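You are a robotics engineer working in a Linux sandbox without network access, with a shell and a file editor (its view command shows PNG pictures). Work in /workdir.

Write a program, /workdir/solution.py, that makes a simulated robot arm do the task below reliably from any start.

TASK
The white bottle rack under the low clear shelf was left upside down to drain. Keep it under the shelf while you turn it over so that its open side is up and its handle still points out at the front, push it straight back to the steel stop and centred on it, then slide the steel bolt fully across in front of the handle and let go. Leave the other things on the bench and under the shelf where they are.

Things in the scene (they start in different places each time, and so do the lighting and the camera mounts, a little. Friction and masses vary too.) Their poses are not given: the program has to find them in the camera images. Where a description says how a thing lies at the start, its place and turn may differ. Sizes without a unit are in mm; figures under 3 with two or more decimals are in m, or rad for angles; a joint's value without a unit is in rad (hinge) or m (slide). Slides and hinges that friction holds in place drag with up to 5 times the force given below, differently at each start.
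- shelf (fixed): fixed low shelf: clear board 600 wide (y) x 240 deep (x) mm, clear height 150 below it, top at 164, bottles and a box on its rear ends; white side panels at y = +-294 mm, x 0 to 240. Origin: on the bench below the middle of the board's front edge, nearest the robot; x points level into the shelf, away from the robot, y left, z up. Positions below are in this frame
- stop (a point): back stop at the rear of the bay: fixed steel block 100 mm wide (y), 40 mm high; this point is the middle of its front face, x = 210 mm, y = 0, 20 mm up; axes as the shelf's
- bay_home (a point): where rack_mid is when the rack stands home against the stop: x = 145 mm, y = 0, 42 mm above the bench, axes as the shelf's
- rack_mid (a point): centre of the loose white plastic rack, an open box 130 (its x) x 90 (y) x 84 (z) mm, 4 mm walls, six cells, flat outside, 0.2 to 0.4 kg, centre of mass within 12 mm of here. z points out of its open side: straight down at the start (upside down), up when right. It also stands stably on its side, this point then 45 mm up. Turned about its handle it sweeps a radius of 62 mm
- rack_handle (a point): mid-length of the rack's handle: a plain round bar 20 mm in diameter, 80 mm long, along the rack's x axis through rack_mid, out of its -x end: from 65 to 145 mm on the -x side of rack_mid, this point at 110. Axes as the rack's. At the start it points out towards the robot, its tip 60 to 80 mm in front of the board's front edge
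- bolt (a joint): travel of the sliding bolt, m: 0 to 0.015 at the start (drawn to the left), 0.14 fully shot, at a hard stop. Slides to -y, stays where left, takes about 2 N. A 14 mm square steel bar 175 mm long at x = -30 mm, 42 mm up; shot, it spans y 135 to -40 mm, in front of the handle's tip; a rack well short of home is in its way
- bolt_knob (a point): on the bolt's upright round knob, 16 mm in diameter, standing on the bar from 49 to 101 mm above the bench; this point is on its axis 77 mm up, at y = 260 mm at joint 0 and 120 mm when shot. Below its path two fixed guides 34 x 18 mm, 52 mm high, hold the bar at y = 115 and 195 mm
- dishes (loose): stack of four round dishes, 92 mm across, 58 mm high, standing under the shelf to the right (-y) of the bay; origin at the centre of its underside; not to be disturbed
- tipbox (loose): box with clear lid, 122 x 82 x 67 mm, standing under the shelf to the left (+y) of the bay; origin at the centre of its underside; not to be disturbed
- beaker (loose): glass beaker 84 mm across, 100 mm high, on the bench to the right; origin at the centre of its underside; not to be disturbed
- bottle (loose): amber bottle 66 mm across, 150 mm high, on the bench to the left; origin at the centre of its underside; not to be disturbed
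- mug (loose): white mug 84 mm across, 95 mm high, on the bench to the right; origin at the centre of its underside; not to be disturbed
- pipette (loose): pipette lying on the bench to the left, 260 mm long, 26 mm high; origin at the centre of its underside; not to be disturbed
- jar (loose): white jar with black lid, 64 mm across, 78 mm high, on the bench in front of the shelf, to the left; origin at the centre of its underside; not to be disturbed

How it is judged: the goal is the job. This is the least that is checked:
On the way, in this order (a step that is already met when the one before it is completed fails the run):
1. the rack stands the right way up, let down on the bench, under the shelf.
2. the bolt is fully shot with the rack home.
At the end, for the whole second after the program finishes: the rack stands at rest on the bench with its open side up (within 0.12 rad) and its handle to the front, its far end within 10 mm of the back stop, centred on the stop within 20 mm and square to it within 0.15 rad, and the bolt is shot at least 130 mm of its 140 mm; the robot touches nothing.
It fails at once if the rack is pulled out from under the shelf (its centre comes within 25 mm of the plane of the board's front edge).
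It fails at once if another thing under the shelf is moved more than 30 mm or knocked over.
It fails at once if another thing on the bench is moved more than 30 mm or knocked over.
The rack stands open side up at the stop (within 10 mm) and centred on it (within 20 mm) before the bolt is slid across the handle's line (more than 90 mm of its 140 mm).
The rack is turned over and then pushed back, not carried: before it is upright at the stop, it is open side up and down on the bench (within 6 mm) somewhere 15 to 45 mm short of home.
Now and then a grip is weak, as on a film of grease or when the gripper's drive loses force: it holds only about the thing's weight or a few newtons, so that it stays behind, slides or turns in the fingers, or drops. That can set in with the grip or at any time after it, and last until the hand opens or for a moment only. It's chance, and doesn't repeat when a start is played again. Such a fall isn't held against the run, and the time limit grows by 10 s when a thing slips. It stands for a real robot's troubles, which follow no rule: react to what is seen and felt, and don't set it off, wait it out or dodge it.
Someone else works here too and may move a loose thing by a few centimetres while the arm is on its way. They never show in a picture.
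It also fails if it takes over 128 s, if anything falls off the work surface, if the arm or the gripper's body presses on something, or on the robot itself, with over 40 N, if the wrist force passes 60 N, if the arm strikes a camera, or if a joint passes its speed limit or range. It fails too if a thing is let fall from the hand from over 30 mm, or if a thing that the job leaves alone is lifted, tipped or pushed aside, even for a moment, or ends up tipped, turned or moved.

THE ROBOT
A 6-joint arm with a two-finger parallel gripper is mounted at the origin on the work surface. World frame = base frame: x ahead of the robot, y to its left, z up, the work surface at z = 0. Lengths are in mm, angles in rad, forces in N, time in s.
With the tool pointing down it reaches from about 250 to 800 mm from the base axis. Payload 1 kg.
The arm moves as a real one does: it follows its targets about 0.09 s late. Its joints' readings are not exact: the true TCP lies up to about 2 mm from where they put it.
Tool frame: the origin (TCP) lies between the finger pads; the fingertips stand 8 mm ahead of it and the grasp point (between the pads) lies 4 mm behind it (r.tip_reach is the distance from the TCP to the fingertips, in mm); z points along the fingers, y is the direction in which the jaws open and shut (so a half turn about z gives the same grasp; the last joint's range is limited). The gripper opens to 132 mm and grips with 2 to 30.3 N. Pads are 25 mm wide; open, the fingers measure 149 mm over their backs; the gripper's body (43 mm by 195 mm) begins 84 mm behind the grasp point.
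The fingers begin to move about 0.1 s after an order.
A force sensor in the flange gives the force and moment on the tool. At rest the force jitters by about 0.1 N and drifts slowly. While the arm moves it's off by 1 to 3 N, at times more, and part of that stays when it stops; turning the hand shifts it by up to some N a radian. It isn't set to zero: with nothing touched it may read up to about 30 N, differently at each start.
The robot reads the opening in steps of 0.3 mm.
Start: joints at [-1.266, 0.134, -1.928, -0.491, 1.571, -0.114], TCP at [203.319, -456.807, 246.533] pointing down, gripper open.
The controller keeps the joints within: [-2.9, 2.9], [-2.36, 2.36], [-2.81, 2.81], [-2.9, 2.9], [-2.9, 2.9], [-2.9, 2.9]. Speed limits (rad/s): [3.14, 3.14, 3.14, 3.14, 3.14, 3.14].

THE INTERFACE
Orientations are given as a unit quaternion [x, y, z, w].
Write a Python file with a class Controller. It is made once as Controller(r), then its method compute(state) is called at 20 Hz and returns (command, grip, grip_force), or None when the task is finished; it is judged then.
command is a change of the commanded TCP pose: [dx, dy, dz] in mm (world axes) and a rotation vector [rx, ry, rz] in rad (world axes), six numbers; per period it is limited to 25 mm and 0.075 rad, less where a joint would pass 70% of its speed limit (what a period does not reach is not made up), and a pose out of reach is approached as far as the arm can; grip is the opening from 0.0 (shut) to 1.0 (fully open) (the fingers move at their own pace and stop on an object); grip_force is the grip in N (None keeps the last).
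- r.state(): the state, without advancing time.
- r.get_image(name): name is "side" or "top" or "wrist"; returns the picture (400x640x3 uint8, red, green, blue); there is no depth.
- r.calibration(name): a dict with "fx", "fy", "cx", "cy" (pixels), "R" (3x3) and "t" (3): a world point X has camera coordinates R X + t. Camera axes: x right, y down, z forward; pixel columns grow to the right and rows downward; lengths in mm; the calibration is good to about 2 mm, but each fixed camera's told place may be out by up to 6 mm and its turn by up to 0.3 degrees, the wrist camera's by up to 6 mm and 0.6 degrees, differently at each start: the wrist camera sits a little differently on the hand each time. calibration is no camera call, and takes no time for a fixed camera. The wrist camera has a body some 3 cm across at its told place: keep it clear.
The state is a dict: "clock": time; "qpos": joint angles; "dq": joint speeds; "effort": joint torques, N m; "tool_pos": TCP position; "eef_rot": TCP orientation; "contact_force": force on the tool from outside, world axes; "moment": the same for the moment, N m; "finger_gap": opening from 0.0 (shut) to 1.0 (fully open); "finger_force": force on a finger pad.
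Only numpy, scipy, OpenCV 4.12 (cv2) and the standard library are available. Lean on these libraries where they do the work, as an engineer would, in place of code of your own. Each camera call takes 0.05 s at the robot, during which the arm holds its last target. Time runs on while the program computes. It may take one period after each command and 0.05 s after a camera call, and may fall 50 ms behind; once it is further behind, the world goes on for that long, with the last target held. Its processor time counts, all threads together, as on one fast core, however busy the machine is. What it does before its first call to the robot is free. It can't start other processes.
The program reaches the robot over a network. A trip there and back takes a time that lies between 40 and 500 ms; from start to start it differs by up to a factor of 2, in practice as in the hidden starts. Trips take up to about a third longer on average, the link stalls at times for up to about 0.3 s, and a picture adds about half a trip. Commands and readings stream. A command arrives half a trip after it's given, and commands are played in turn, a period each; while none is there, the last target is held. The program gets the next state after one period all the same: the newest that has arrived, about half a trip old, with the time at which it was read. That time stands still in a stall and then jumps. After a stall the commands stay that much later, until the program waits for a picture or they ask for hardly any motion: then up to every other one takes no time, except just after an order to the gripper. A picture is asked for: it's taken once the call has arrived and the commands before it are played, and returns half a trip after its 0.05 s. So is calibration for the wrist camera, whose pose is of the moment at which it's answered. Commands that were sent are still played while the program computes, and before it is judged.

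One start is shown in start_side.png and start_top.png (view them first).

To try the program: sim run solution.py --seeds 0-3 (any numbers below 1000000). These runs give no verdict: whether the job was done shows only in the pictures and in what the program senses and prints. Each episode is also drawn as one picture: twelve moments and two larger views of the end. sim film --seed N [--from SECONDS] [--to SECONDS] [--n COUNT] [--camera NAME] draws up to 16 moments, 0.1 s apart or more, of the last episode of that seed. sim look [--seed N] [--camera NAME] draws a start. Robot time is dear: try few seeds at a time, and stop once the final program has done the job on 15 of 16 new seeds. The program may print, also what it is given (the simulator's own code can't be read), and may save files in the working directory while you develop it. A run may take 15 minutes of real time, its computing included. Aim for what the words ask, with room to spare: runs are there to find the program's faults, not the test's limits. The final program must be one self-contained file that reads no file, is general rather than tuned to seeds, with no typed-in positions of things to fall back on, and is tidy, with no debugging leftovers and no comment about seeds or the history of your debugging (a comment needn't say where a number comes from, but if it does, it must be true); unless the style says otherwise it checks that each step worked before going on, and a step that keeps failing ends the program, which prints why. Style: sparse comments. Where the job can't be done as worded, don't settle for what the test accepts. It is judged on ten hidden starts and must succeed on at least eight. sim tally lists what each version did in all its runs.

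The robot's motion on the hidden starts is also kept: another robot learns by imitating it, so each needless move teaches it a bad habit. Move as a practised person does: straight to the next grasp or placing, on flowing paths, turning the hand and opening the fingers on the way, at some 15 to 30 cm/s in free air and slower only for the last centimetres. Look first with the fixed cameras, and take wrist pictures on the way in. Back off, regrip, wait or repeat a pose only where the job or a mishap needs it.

View /workdir/start_side.png

View /workdir/start_top.png

```bash
cd /workdir; ls -la; sim --help; nproc; python3 -c "import cv2,scipy,numpy;print(cv2.__version__,scipy.__version__,numpy.__version__)"
```

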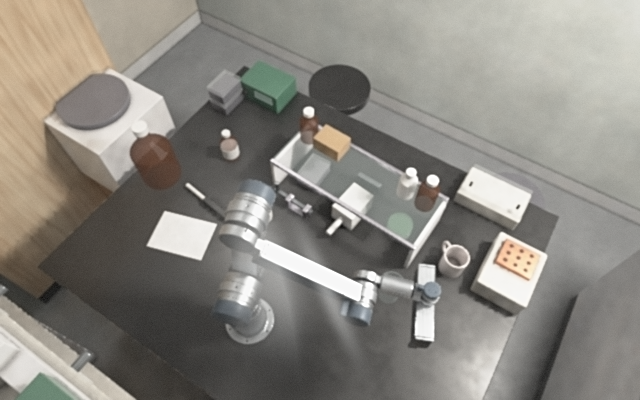

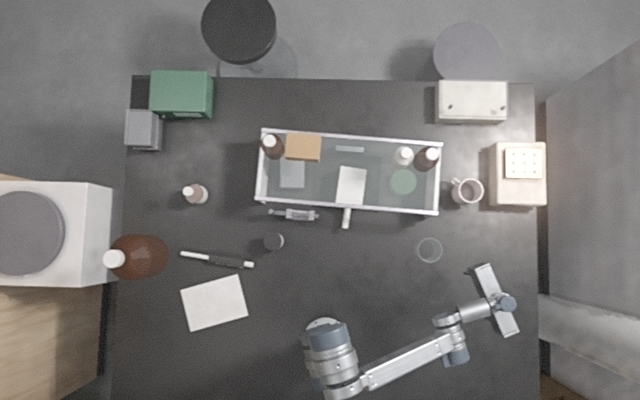

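```text
total 684
drwxr-xr-x  3 agent agent   4096 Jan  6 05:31 .
drwxr-xr-x 23 root  root    4096 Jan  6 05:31 ..
drwxr-xr-x  2 agent agent   4096 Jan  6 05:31 pics
-rw-r--r--  1 agent agent 341532 Jan  1  1970 start_side.png
-rw-r--r--  1 agent agent 340415 Jan  1  1970 start_top.png
usage: sim [-h] {run,look,film,tally} ...

positional arguments:
  {run,look,film,tally}

options:
  -h, --help            show this help message and exit
4
4.12.0 1.16.1 2.3.5
```

```bash
cd /workdir; sim run --help; sim look --help; sim film --help; sim tally; ls pics
cat > probe.py <<'E'
import numpy as np, cv2, pickle
class Controller:
    def __init__(s,r):
        s.r=r; print(dir(r), r.tip_reach); print(r.state())
        d={}
        for n in ("side","top","wrist"):
            t=r.state()['clock']
            d[n]=(r.get_image(n),r.calibration(n)); print(n,d[n][1],r.state()['clock']-t)
        d['state']=r.state()
        import glob
        pickle.dump(d,open('/workdir/data/s%02d.pkl'%len(glob.glob('/workdir/data/s*.pkl')),'wb'))
    def compute(s,st): return None
E
mkdir -p data; sim run probe.py --seeds 0
```

```text
usage: sim run [-h] [--seeds SEEDS] [--film] program

positional arguments:
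  program

options:
  -h, --help     show this help message and exit
  --seeds SEEDS
  --film
usage: sim look [-h] [--seed SEED] [--camera CAMERA]

options:
  -h, --help       show this help message and exit
  --seed SEED
  --camera CAMERA
usage: sim film [-h] [--seed SEED] [--from START] [--to STOP] [--n N]
                [--camera CAMERA]

options:
  -h, --help       show this help message and exit
  --seed SEED
  --from START
  --to STOP
  --n N
  --camera CAMERA
no runs yet
seed 0: ran (3.41 s)
  peaks (forces smoothed over 0.04 s; joint_speed as a share of its limit): {'wrist_N': 0.01, 'joint_speed': 0.0}
  printed:
    ['MotionError', '__class__', '__delattr__', '__dict__', '__dir__', '__doc__', '__eq__', '__format__', '__ge__', '__getattribute__', '__getstate__', '__gt__', '__hash__', '__init__', '__init_subclass__', '__le__', '__lt__', '__module__', '__ne__', '__new__', '__reduce__', '__reduce_ex__', '__repr__', '__setattr__', '__sizeof__', '__str__', '__subclasshook__', '__weakref__', 'calibration', 'get_image', 'state', 'tip_reach'] 8.0
    {'clock': 0.0, 'qpos': array([-1.26581018,  0.13447424, -1.92930658, -0.49061823,  1.57080136,
           -0.1138264 ]), 'dq': array([ 0.00072331, -0.00053102, -0.00150739, -0.00025132, -0.00118414,
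            0.00022259]), 'effort': array([ 1.50078127e-03, -1.22970535e+01,  9.57110477e+00, -1.93842243e+00,
           -3.69275515e-03,  1.41774049e-03]), 'tool_pos': array([ 203.13891995, -456.2516864 ,  245.60078403]), 'eef_rot': array([ 8.38651877e-01, -5.44666530e-01, -9.11019782e-04, -7.54880658e-04]), 'contact_force': array([  7.90127857,  15.20097027, -25.4625629 ]), 'moment': array([ 0.48596459, -0.03055596,  0.1336017 ]), 'finger_force': 0.0, 'finger_gap': 0.9997951441578149}
    side {'fx': 467.38114244654497, 'fy': 467.38114244654497, 'cx': 322.15104378341795, 'cy': 194.72044872343267, 'R': array([[ 0.50875321, -0.86090686,  0.00309083],
           [-0.74271099, -0.44071526, -0.50413336],
           [ 0.43537405,  0.25418388, -0.86362029]]), 't': array([-241.92751634,  399.21140515, 1547.34030944])} 0.3833
    top {'fx': 468.21784139587294, 'fy': 468.21784139587294, 'cx': 323.9835238563537, 'cy': 197.48179671701453, 'R': array([[-7.34763999e-03, -9.99972595e-01,  9.06648415e-04],
           [-9.95785672e-01,  7.23398238e-03, -9.14251857e-02],
           [ 9.14161215e-02, -1.57458685e-03, -9.95811535e-01]]), 't': array([   8.31355531,  492.56986474, 1653.45813981])} 0.5834
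    wrist {'fx': 319.32916965950875, 'fy': 319.32916965950875, 'cx': 317.93476433906153, 'cy': 199.00782873241798, 'R': array([[-9.13779085e-01, -4.06211253e-01, -4.48980216e-04],
           [-3.87992101e-01,  8.72466423e-01,  2.97093369e-01],
           [-1.20290949e-01,  2.71651907e-01, -9.54848328e-01]]), 't': array([ 20.36599673, 439.29323679, 547.68805401])} 0.9083
1 run
```

```bash
cd /workdir; ls pics data; for s in 1 2 3; do sim look --seed $s; done; sim look --seed 1 --camera wrist; ls pics
python3 -c "
import pickle,cv2,numpy as np
from scipy.spatial.transform import Rotation as Ro
d=pickle.load(open('data/s00.pkl','rb'))
for n in ('side','top','wrist'):
    c=d[n][1];print(n,-c['R'].T@c['t'])
st=d['state'];R=Ro.from_quat(st['eef_rot']).as_matrix();print(R)
print(R.T@(-c['R'].T@c['t']-st['tool_pos']));print(R.T@c['R'].T)
a=cv2.resize(d['top'][0][100:280,220:500],None,fx=4.5,fy=4.5,interpolation=cv2.INTER_CUBIC)
b=cv2.resize(d['side'][0][100:280,220:500],None,fx=4.5,fy=4.5,interpolation=cv2.INTER_CUBIC)
cv2.imwrite('v.png',np.vstack([a,b])[...,::-1]);cv2.imwrite('w.png',d['wrist'][0][...,::-1])
"
```

View /workdir/v.png

View /workdir/w.png

```text
data:
s00.pkl

pics:
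picture: /workdir/pics/look_1.png
picture: /workdir/pics/look_2.png
picture: /workdir/pics/look_3.png
picture: /workdir/pics/look_4.png
look_1.png
look_2.png
look_3.png
look_4.png
side [-254.09171349 -425.64745646 1538.31802509]
top [ 339.40236866    7.3535992  1691.55844229]
wrist [ 254.93424386 -523.77620651  392.45705883]
[[ 4.06667025e-01 -9.13576165e-01 -7.22275951e-04]
 [-9.13573370e-01 -4.06667580e-01  2.27535239e-03]
 [-2.37243393e-03 -2.65458715e-04 -9.99997151e-01]]
[  82.40945951  -19.89732098 -147.05574916]
[[-4.98974182e-04 -9.55550518e-01 -2.94826996e-01]
 [ 9.99999858e-01 -4.22338805e-04 -3.23606888e-04]
 [ 1.84705848e-04 -2.94827116e-01  9.55550594e-01]]
```

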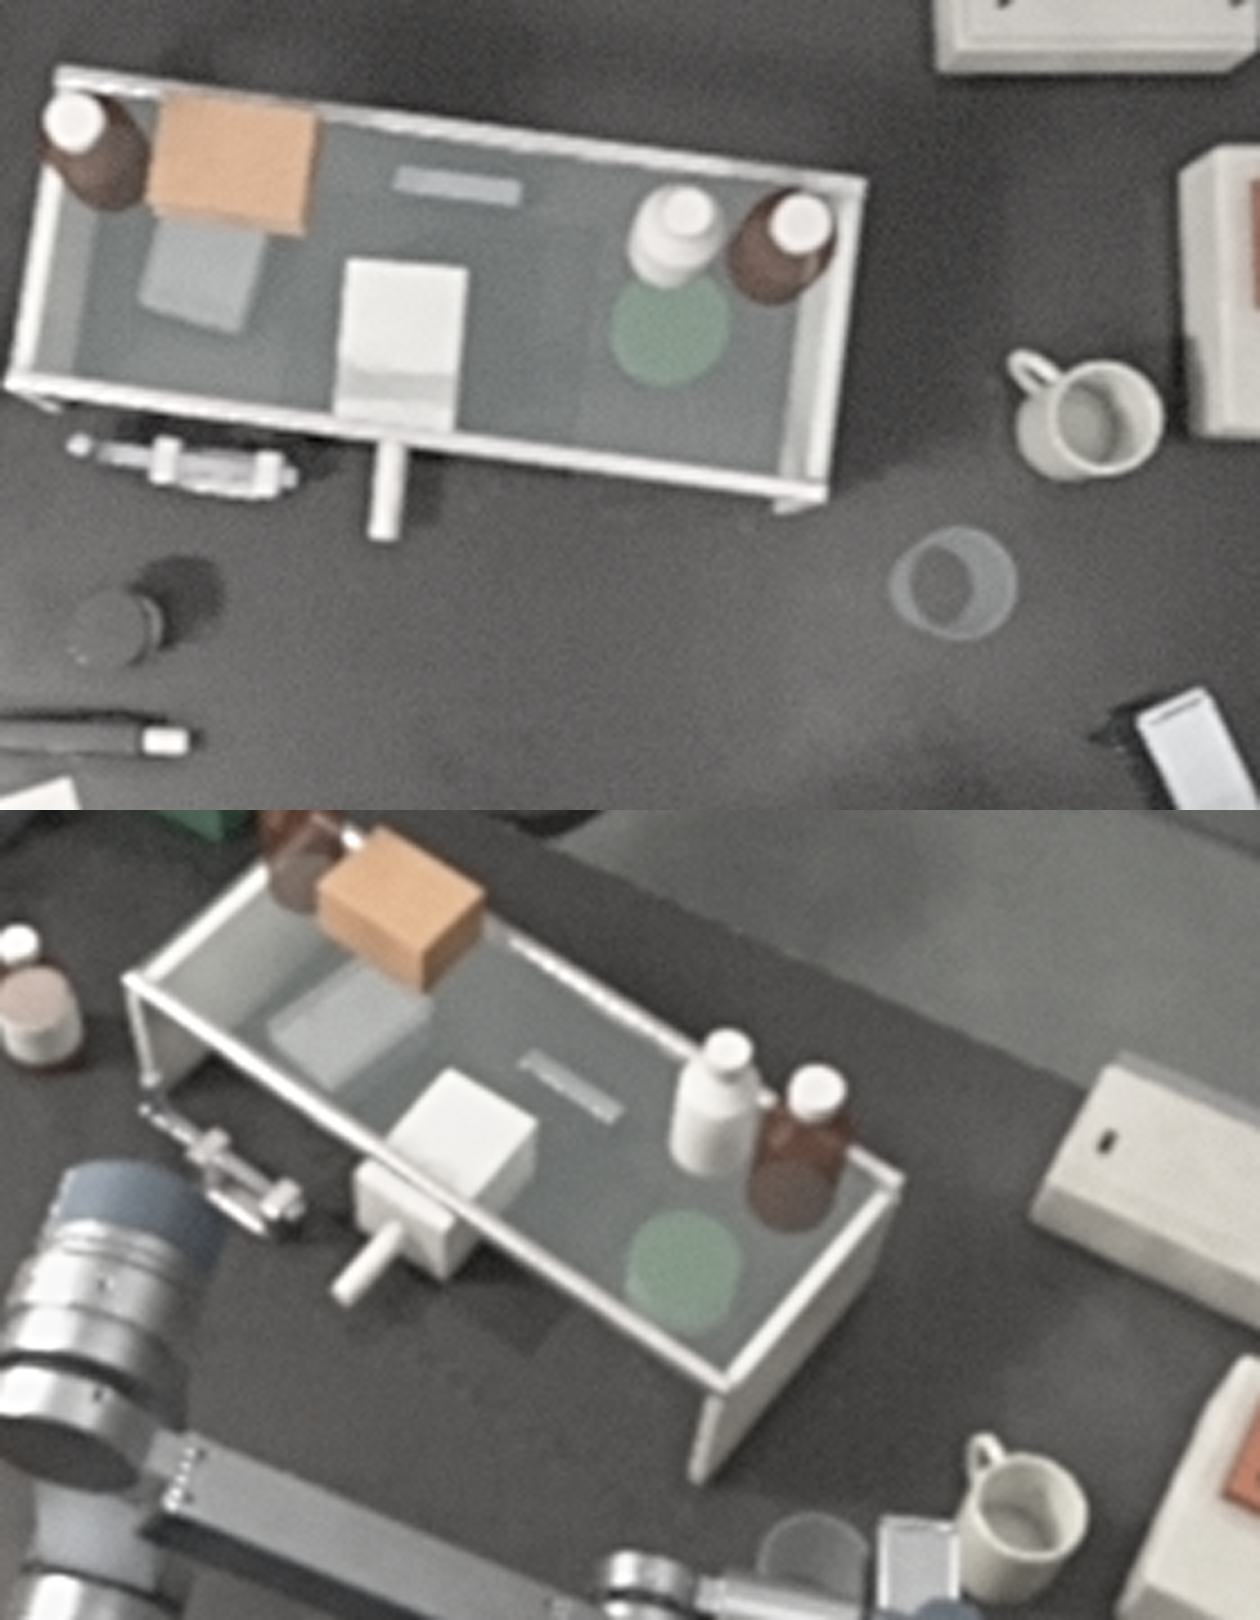

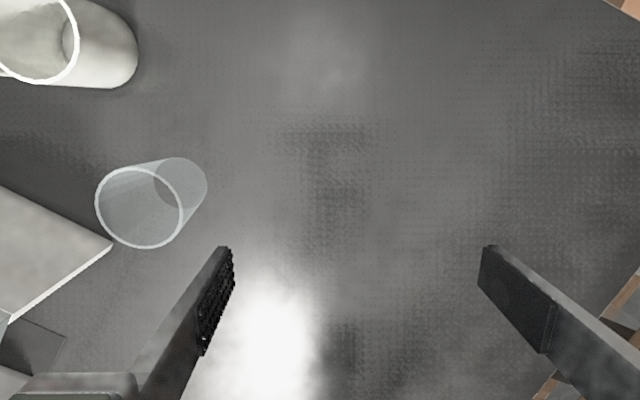

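```bash
cd /workdir; python3 -c "
import cv2,numpy as np
ims=[cv2.imread('pics/look_%d.png'%i) for i in (1,2,3)];print([i.shape for i in ims])
cv2.imwrite('v.png',np.vstack(ims))"; sim run probe.py --seeds 1-9 | grep -E "seed"
```

View /workdir/v.png

```text
[(400, 640, 3), (400, 640, 3), (400, 640, 3)]
seed 1: ran (3.03 s)
seed 2: ran (2.86 s)
seed 3: ran (2.94 s)
seed 4: ran (2.78 s)
seed 5: ran (3.68 s)
seed 6: ran (3.44 s)
seed 7: ran (3.37 s)
seed 8: ran (3.28 s)
seed 9: ran (3.29 s)
```

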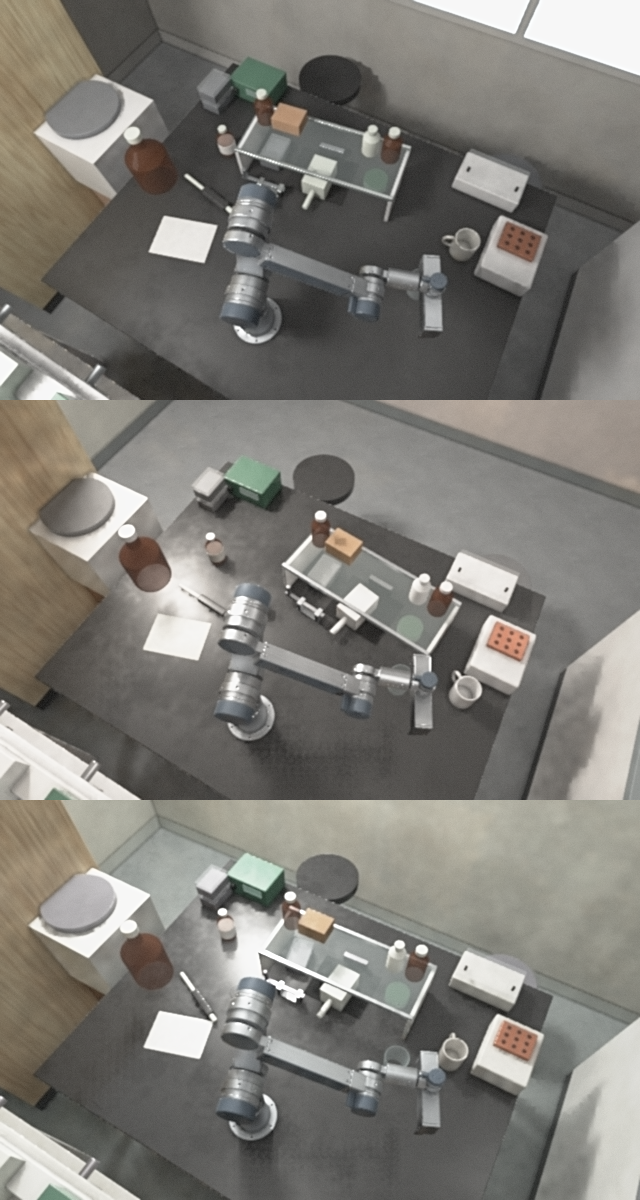

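```bash
cd /workdir; python3 -c "
import cv2,numpy as np,pickle
ims=[cv2.resize(pickle.load(open('data/s%02d.pkl'%i,'rb'))['top'][0][90:300,190:520,::-1],None,fx=2,fy=2,interpolation=cv2.INTER_CUBIC) for i in range(1,10)]
cv2.imwrite('v.png',np.vstack([np.hstack(ims[i:i+3]) for i in (0,3,6)]))
for i in range(10):
  d=pickle.load(open('data/s%02d.pkl'%i,'rb'));print(d['state']['clock'],d['state']['qpos'].round(3),d['state']['tool_pos'].round(1))
"
```

View /workdir/v.png

```text
1.875 [-1.266  0.134 -1.929 -0.491  1.571 -0.114] [ 203.1 -456.2  245.6]
1.425 [-1.266  0.134 -1.929 -0.491  1.571 -0.114] [ 203.1 -456.2  245.6]
1.5167 [-1.266  0.134 -1.929 -0.491  1.571 -0.114] [ 203.1 -456.2  245.6]
1.5833 [-1.266  0.134 -1.929 -0.491  1.571 -0.114] [ 203.1 -456.2  245.6]
1.3667 [-1.266  0.134 -1.929 -0.491  1.571 -0.114] [ 203.1 -456.2  245.6]
2.1833 [-1.266  0.134 -1.929 -0.491  1.571 -0.114] [ 203.1 -456.2  245.6]
1.9417 [-1.266  0.134 -1.929 -0.491  1.571 -0.114] [ 203.1 -456.2  245.6]
1.8917 [-1.266  0.134 -1.929 -0.491  1.571 -0.114] [ 203.1 -456.2  245.6]
1.8333 [-1.266  0.134 -1.929 -0.491  1.571 -0.114] [ 203.1 -456.2  245.6]
1.8167 [-1.266  0.134 -1.929 -0.491  1.571 -0.114] [ 203.1 -456.2  245.6]
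```

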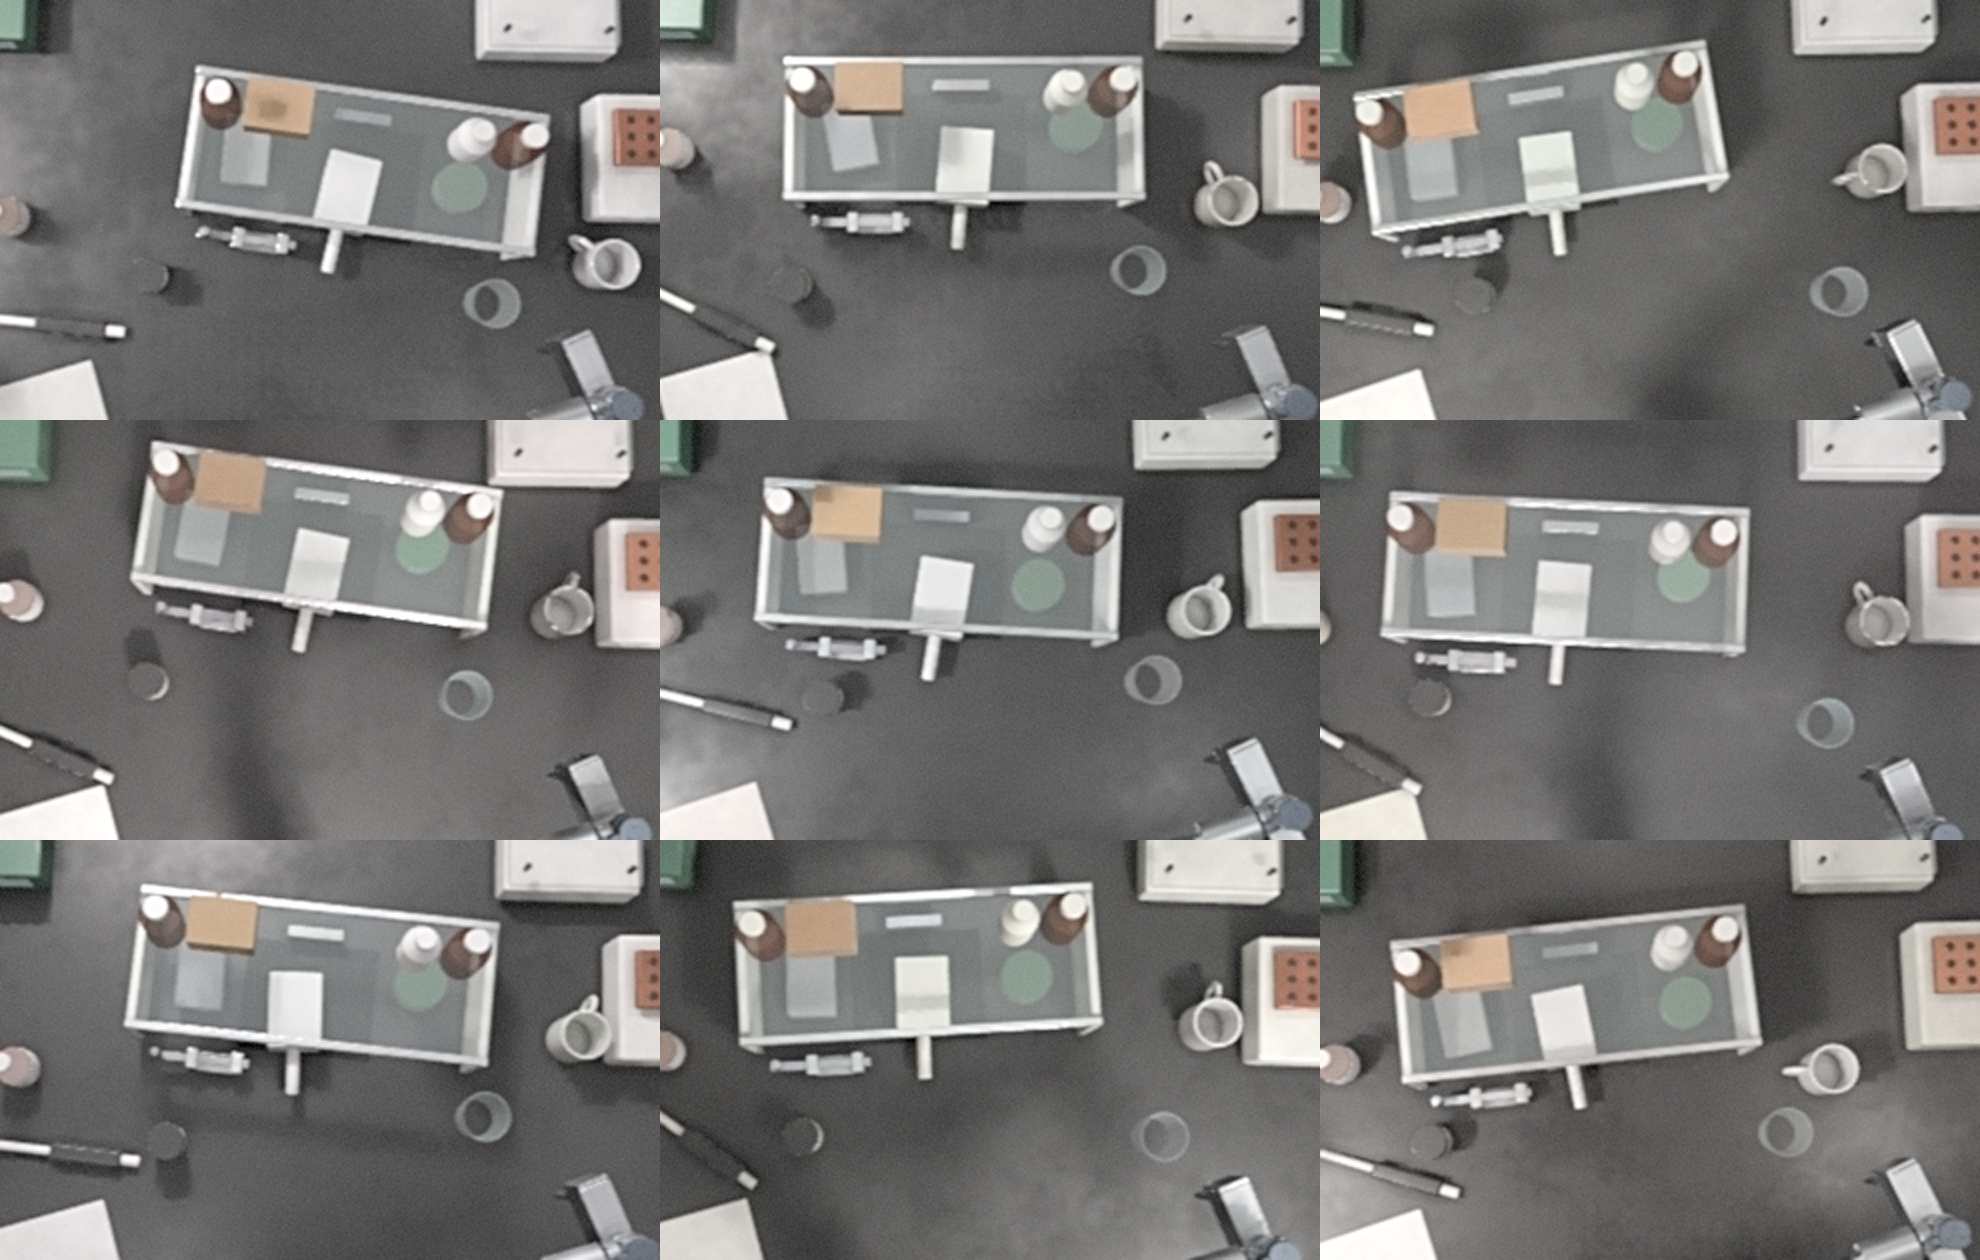

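```bash
cd /workdir; cat > dev.py <<'E'
import numpy as np,cv2,pickle
from scipy.spatial.transform import Rotation as Ro
def load(i): return pickle.load(open('data/s%02d.pkl'%i,'rb'))
def K(c): return np.array([[c['fx'],0,c['cx']],[0,c['fy'],c['cy']],[0,0,1]])
def back(c,uv,z):
    d=c['R'].T@np.linalg.solve(K(c),[*uv,1]);o=-c['R'].T@c['t'];return o+d*(z-o[2])/d[2]
def proj(c,X):
    p=(np.asarray(X)@c['R'].T+c['t'])@K(c).T;return p[...,:2]/p[...,2:]
E
python3 -c "
from dev import *
d=load(0);c=d['top'][1]
f=lambda u,v:(220+(u+.5)/4.5-.5,100+(v+.5)/4.5-.5)
for p,z in [((7,388),164),((827,501),164),((56,66),164),((866,178),164),((383,538),42),((347,260),84),((467,268),84),((78,441),101),((105,628),78),((395,187),40),((519,205),40)]: print(back(c,f(*p),z).round(1))
J=[(150,277),(788,284),(1473,296),(147,680),(822,697),(1428,698),(166,1140),(802,1135),(1430,1141)]
T=[(328,272),(957,249),(1559,254),(298,651),(928,680),(1555,684),(292,1094),(925,1079),(1580,1107)]
for i in range(9):
  c=load(i+1)['top'][1];g=lambda u,v:(190+u%660/2,90+v%420/2)
  j=back(c,g(*J[i]),78);t=back(c,g(*T[i]),42);print(i+1,j.round(),t.round(),(j-t).round())
"
```

```text
[520.5 342.2 164. ]
[ 433.6 -254.2  164. ]
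[760.1 309.  164. ]
[ 671.6 -288.4  164. ]
[414.6  73.2  42. ]
[627.6  98.5  84. ]
[620.7   5.9  84. ]
[487.1 301.7 101. ]
[345.9 284.   78. ]
[694.   62.7  40. ]
[678.7 -35.9  40. ]
1 [379. 211.  78.] [ 394. -103.   42.] [-15. 314.  36.]
2 [341. 270.  78.] [410. -25.  42.] [-69. 295.  36.]
3 [345. 224.  78.] [417.  74.  42.] [-72. 150.  36.]
4 [406. 234.  78.] [463. -31.  42.] [-57. 265.  36.]
5 [371. 194.  78.] [399.   9.  42.] [-28. 184.  36.]
6 [377. 276.  78.] [405.  57.  42.] [-28. 219.  36.]
7 [331. 199.  78.] [419. -17.  42.] [-88. 215.  36.]
8 [340. 213.  78.] [444.   2.  42.] [-104.  211.   36.]
9 [351. 291.  78.] [405.  28.  42.] [-54. 263.  36.]
```

```bash
cd /workdir; cat > ex1.py <<'E'
import numpy as np, cv2, pickle
from scipy.spatial.transform import Rotation as Ro
R0=Ro.from_matrix(np.diag([1.,-1,-1]))
def rot(v): return Ro.from_euler('ZXY',[v[3],v[4],-v[5]])*R0
D=np.radians
class Controller:
    def __init__(s,r):
        s.r=r; st=r.state(); s.p=st['tool_pos'].copy(); s.R=Ro.from_quat(st['eef_rot'])
        e=(s.R*R0.inv()).as_euler('ZXY'); s.v=np.r_[s.p-4*s.R.as_matrix()[:,2],e[0],e[1],-e[2]]
        s.g=1.;s.f=30.;s.log=[];s.pics=[];s.gen=s.run();s.tag=''
    def compute(s,st):
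        s.st=st; s.log.append((s.tag,s.v.copy(),s.g,st))
        try: next(s.gen)
        except StopIteration:
            pickle.dump((s.log,s.pics),open('/workdir/data/ex1.pkl','wb'));return None
        R=rot(s.v);p=s.v[:3]+4*R.as_matrix()[:,2]
        c=np.r_[p-s.p,(R*s.R.inv()).as_rotvec()];s.p,s.R=p,R
        return c,s.g,s.f
    def go(s,v,T):
        a=s.v.copy();n=int(T*20)
        for i in range(1,n+1):
            u=i/n;s.v=a+(np.array(v)-a)*u*u*(3-2*u);yield
    def wait(s,T): yield from s.go(s.v,T)
    def pic(s):
        yield from s.wait(.4)
        d={n:(s.r.get_image(n),s.r.calibration(n)) for n in('wrist','top','side')};d['state']=s.r.state();s.pics.append(d)
        print(s.tag,d['state']['clock'],d['state']['qpos'].round(2),d['state']['contact_force'].round(1),d['state']['moment'].round(2),d['state']['finger_gap']*132)
    def run(s):
        yaw=-.09;tip=np.array([414.6,73.2]);ax=np.array([np.cos(yaw),np.sin(yaw)])
        def P(a,z,roll,pitch,backoff=0):
            v=np.r_[tip+a*ax,z,yaw,D(roll),D(pitch)];v[:3]-=backoff*rot(v).as_matrix()[:,2];return v
        s.g=.5
        yield from s.go(P(20,42,0,20,160),3);s.tag='high';yield from s.pic()
        yield from s.go(P(20,42,45,20,70),2);s.tag='pre';yield from s.pic()
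        yield from s.go(P(20,42,45,20),1);s.tag='at';yield from s.pic()
        s.g=0;yield from s.wait(1);s.tag='grip';yield from s.pic()
        yield from s.go(P(20,75,45,20),1);s.tag='lift';yield from s.pic()
        yield from s.go(P(20,75,0,20),1.5);s.tag='mid';yield from s.pic()
        yield from s.go(P(20,75,-45,20),1.5);s.tag='left';yield from s.pic()
E
sim run ex1.py --seeds 0
```

```text
seed 0: ran (29.86 s)
  peaks (forces smoothed over 0.04 s; joint_speed as a share of its limit): {'wrist_N': 4.6, 'joint_speed': 0.29}
  printed:
    high 5.3167 [ 0.08 -0.01 -2.6  -1.37  1.51  0.16] [  1.2  12.7 -27.3] [0.19 0.57 0.19] 66.14321699544764
    pre 9.8667 [-0.47  0.67 -2.61 -1.81  2.41 -0.19] [  1.9  13.8 -23.9] [-0.78  0.59  0.18] 66.14321699544764
    at 13.35 [-0.32  0.98 -2.47 -2.14  2.38  0.03] [  2.   13.3 -23.9] [-0.8   0.61  0.17] 66.14321699544764
    grip 16.9583 [-0.32  0.98 -2.47 -2.14  2.38  0.03] [  2.2  13.5 -25.8] [-1.05  0.77  0.11] 19.43544764795144
    lift 20.4667 [-0.32  0.84 -2.51 -2.04  2.38  0.03] [  2.2  13.3 -27.9] [-1.24  1.27  0.16] 19.43544764795144
    mid 24.3917 [ 0.06  0.62 -2.49 -1.89  1.52  0.14] [  0.5  16.1 -26.4] [0.88 0.46 0.84] 19.748922610015175
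    left 28.3333 [ 0.38  0.66 -2.33 -1.43  0.73  0.32] [  2.2  10.  -33.5] [1.68 1.09 0.17] 19.43544764795144
seed 0 drawn, picture: /workdir/pics/film_11_0.png
1 run
```

```bash
cd /workdir; python3 -c "
from dev import *
log,pics=pickle.load(open('data/ex1.pkl','rb'))
w=[p['wrist'][0] for p in pics];w.append(w[0]*0)
cv2.imwrite('w.png',np.vstack([np.hstack(w[i:i+2]) for i in (0,2,4,6)])[...,::-1])
z=lambda a:cv2.resize(a,None,fx=3,fy=3,interpolation=cv2.INTER_CUBIC)
cv2.imwrite('v.png',np.vstack([np.hstack([z(pics[i]['top'][0][130:290,230:440]),z(pics[i]['side'][0][130:290,230:440])]) for i in (2,5,6)])[...,::-1])
"
```

View /workdir/w.png

View /workdir/v.png

View /workdir/pics/film_11_0.png

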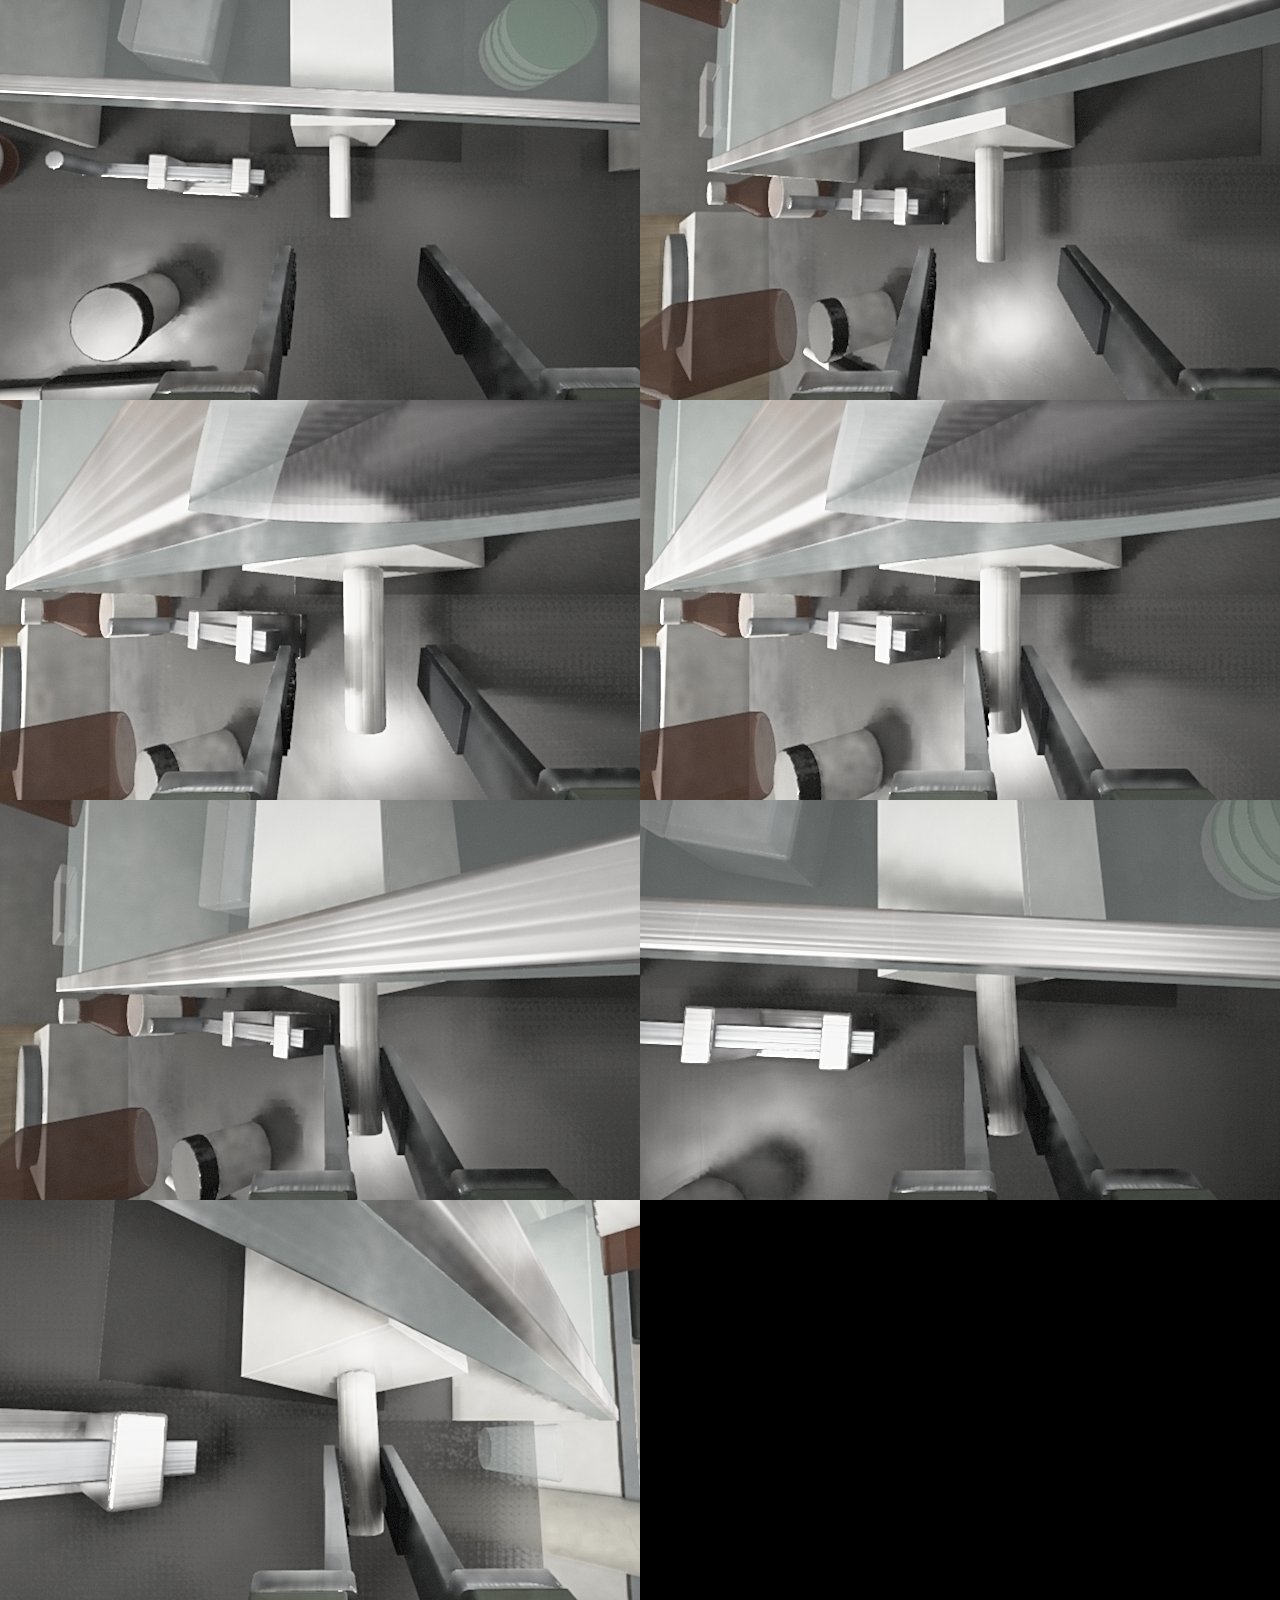

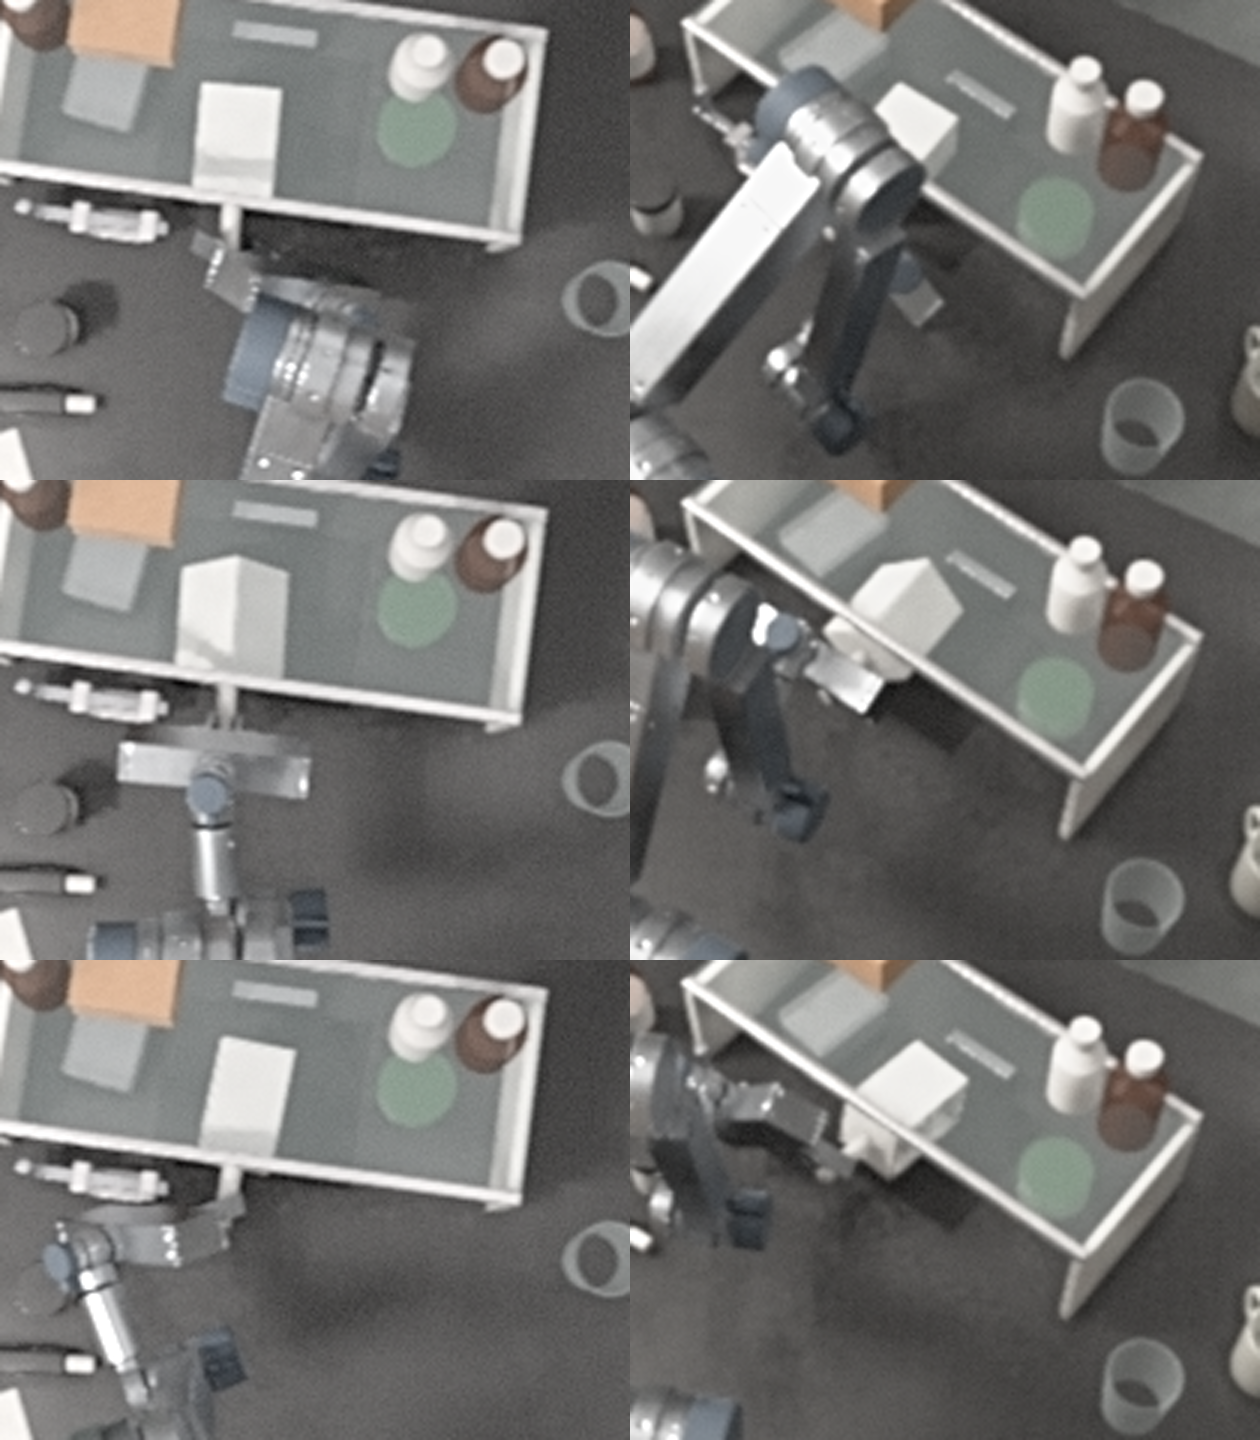

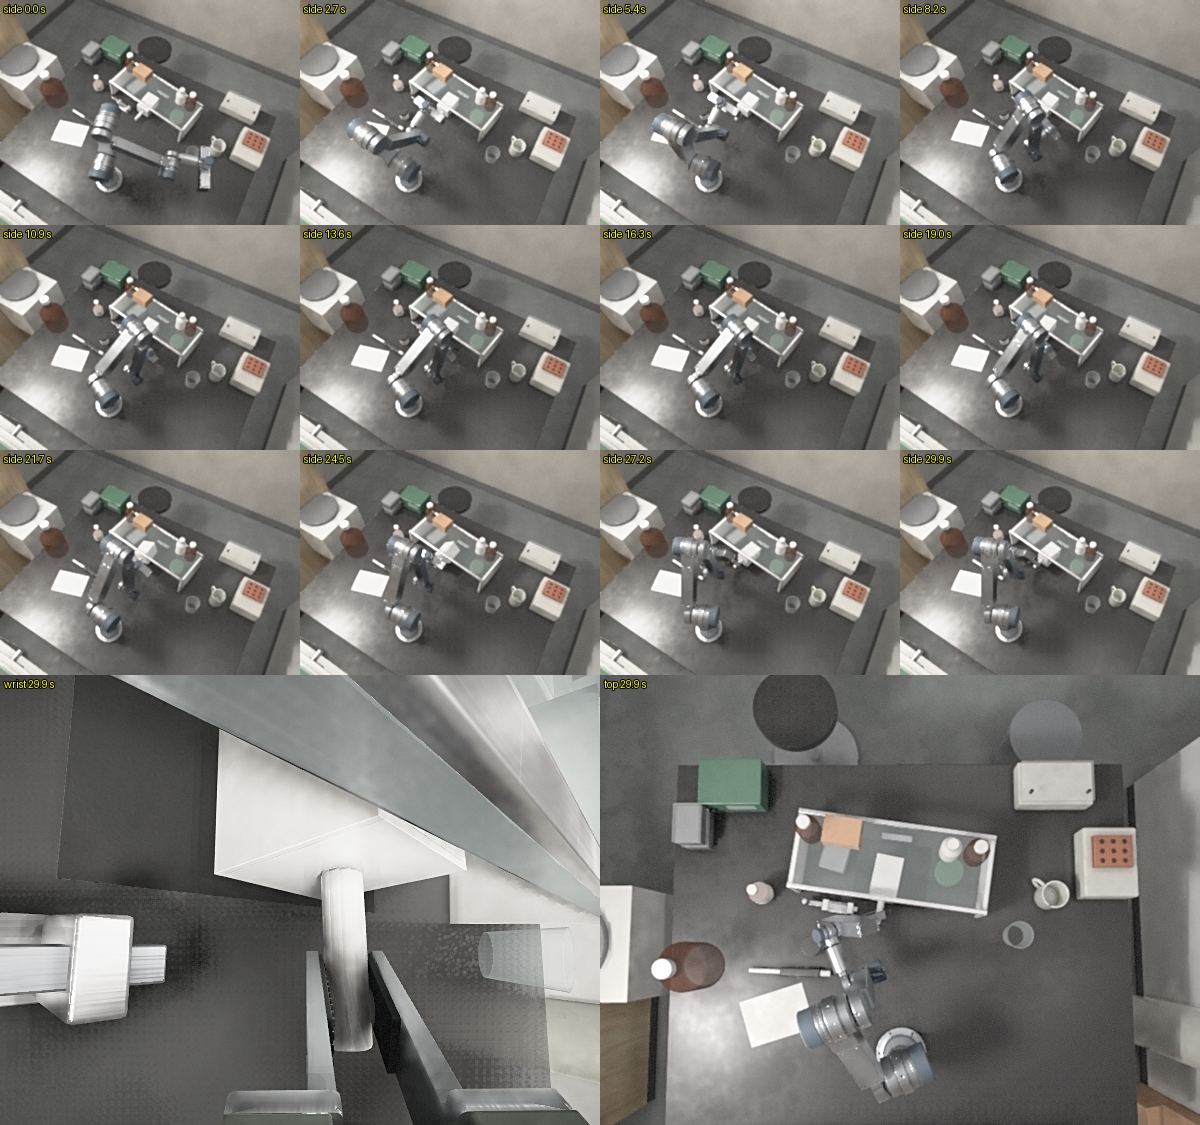

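```bash
cd /workdir; cat > fk.py <<'E'
from dev import *
from scipy.optimize import least_squares
log,pics=pickle.load(open('data/ex1.pkl','rb'))
Q=np.array([l[3]['qpos'] for l in log]);P=np.array([l[3]['tool_pos'] for l in log]);R=Ro.from_quat([l[3]['eef_rot'] for l in log])
import itertools
# rotation structure
best=[]
for ax in itertools.product('xyz',repeat=3):
  for sg in itertools.product((1,-1),repeat=5):
    A=['z','y','y',*ax];S=[1,*sg];M=Ro.identity()
    for a,s,q in zip(A,S,Q[::20].T): M=M*Ro.from_euler(a,(s*q))
    E=M.inv()*R[::20];best.append(((E*E[0].inv()).magnitude().max(),A,S,E[0].as_matrix().round(2)))
best.sort(key=lambda b:b[0])
for b in best[:2]:print(b)
_,A,S,_=best[0];M=Ro.identity();cols=[]
for a,s,q in zip(A,S,Q.T): M=M*Ro.from_euler(a,(s*q));cols.append(M.as_matrix())
J=np.concatenate(cols,2).reshape(-1,18);x=np.linalg.lstsq(J,P.ravel(),rcond=1e-6)[0];print(x.reshape(6,3).round(1),abs(J@x-P.ravel()).max())
for p in pics:
  c=p['wrist'][1];o=-c['R'].T@c['t'];print(Ro.from_euler('z',.145).apply(o-[477,44,0]).round(),p['state']['tool_pos'].round(1))
E
python3 fk.py
```

```text
(np.float64(9.46949302817578e-16), ['z', 'y', 'y', 'y', 'z', 'y'], [1, 1, -1, 1, 1, -1], array([[-0., -1.,  0.],
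       [ 0.,  0., -1.],
       [ 1., -0.,  0.]]))
(np.float64(0.4170488987224746), ['z', 'y', 'y', 'y', 'z', 'z'], [1, 1, -1, 1, 1, -1], array([[ 0.11, -0.99, -0.11],
       [-0.01,  0.11, -0.99],
       [ 0.99,  0.11, -0.  ]]))
[[  -0.    14.2  250.8]
 [  -0.    14.2  362.9]
 [  -0.    14.2  331.3]
 [  -0.    14.2   78.1]
 [  -0.  -103.8   78.1]
 [  -0.  -103.8    0. ]] 6.394884621840902e-13
[-73.  39. 356.] [381.6  75.5 189.5]
[ -33. -126.  219.] [408.3  29.3  86.8]
[-12. -79. 172.] [436.3  73.4  40.3]
[-12. -79. 172.] [436.2  73.2  40. ]
[-12. -79. 205.] [436.4  73.4  73.4]
[-19.  43. 239.] [436.3  70.7  72.6]
[-25. 151. 177.] [435.8  68.1  73.1]
```

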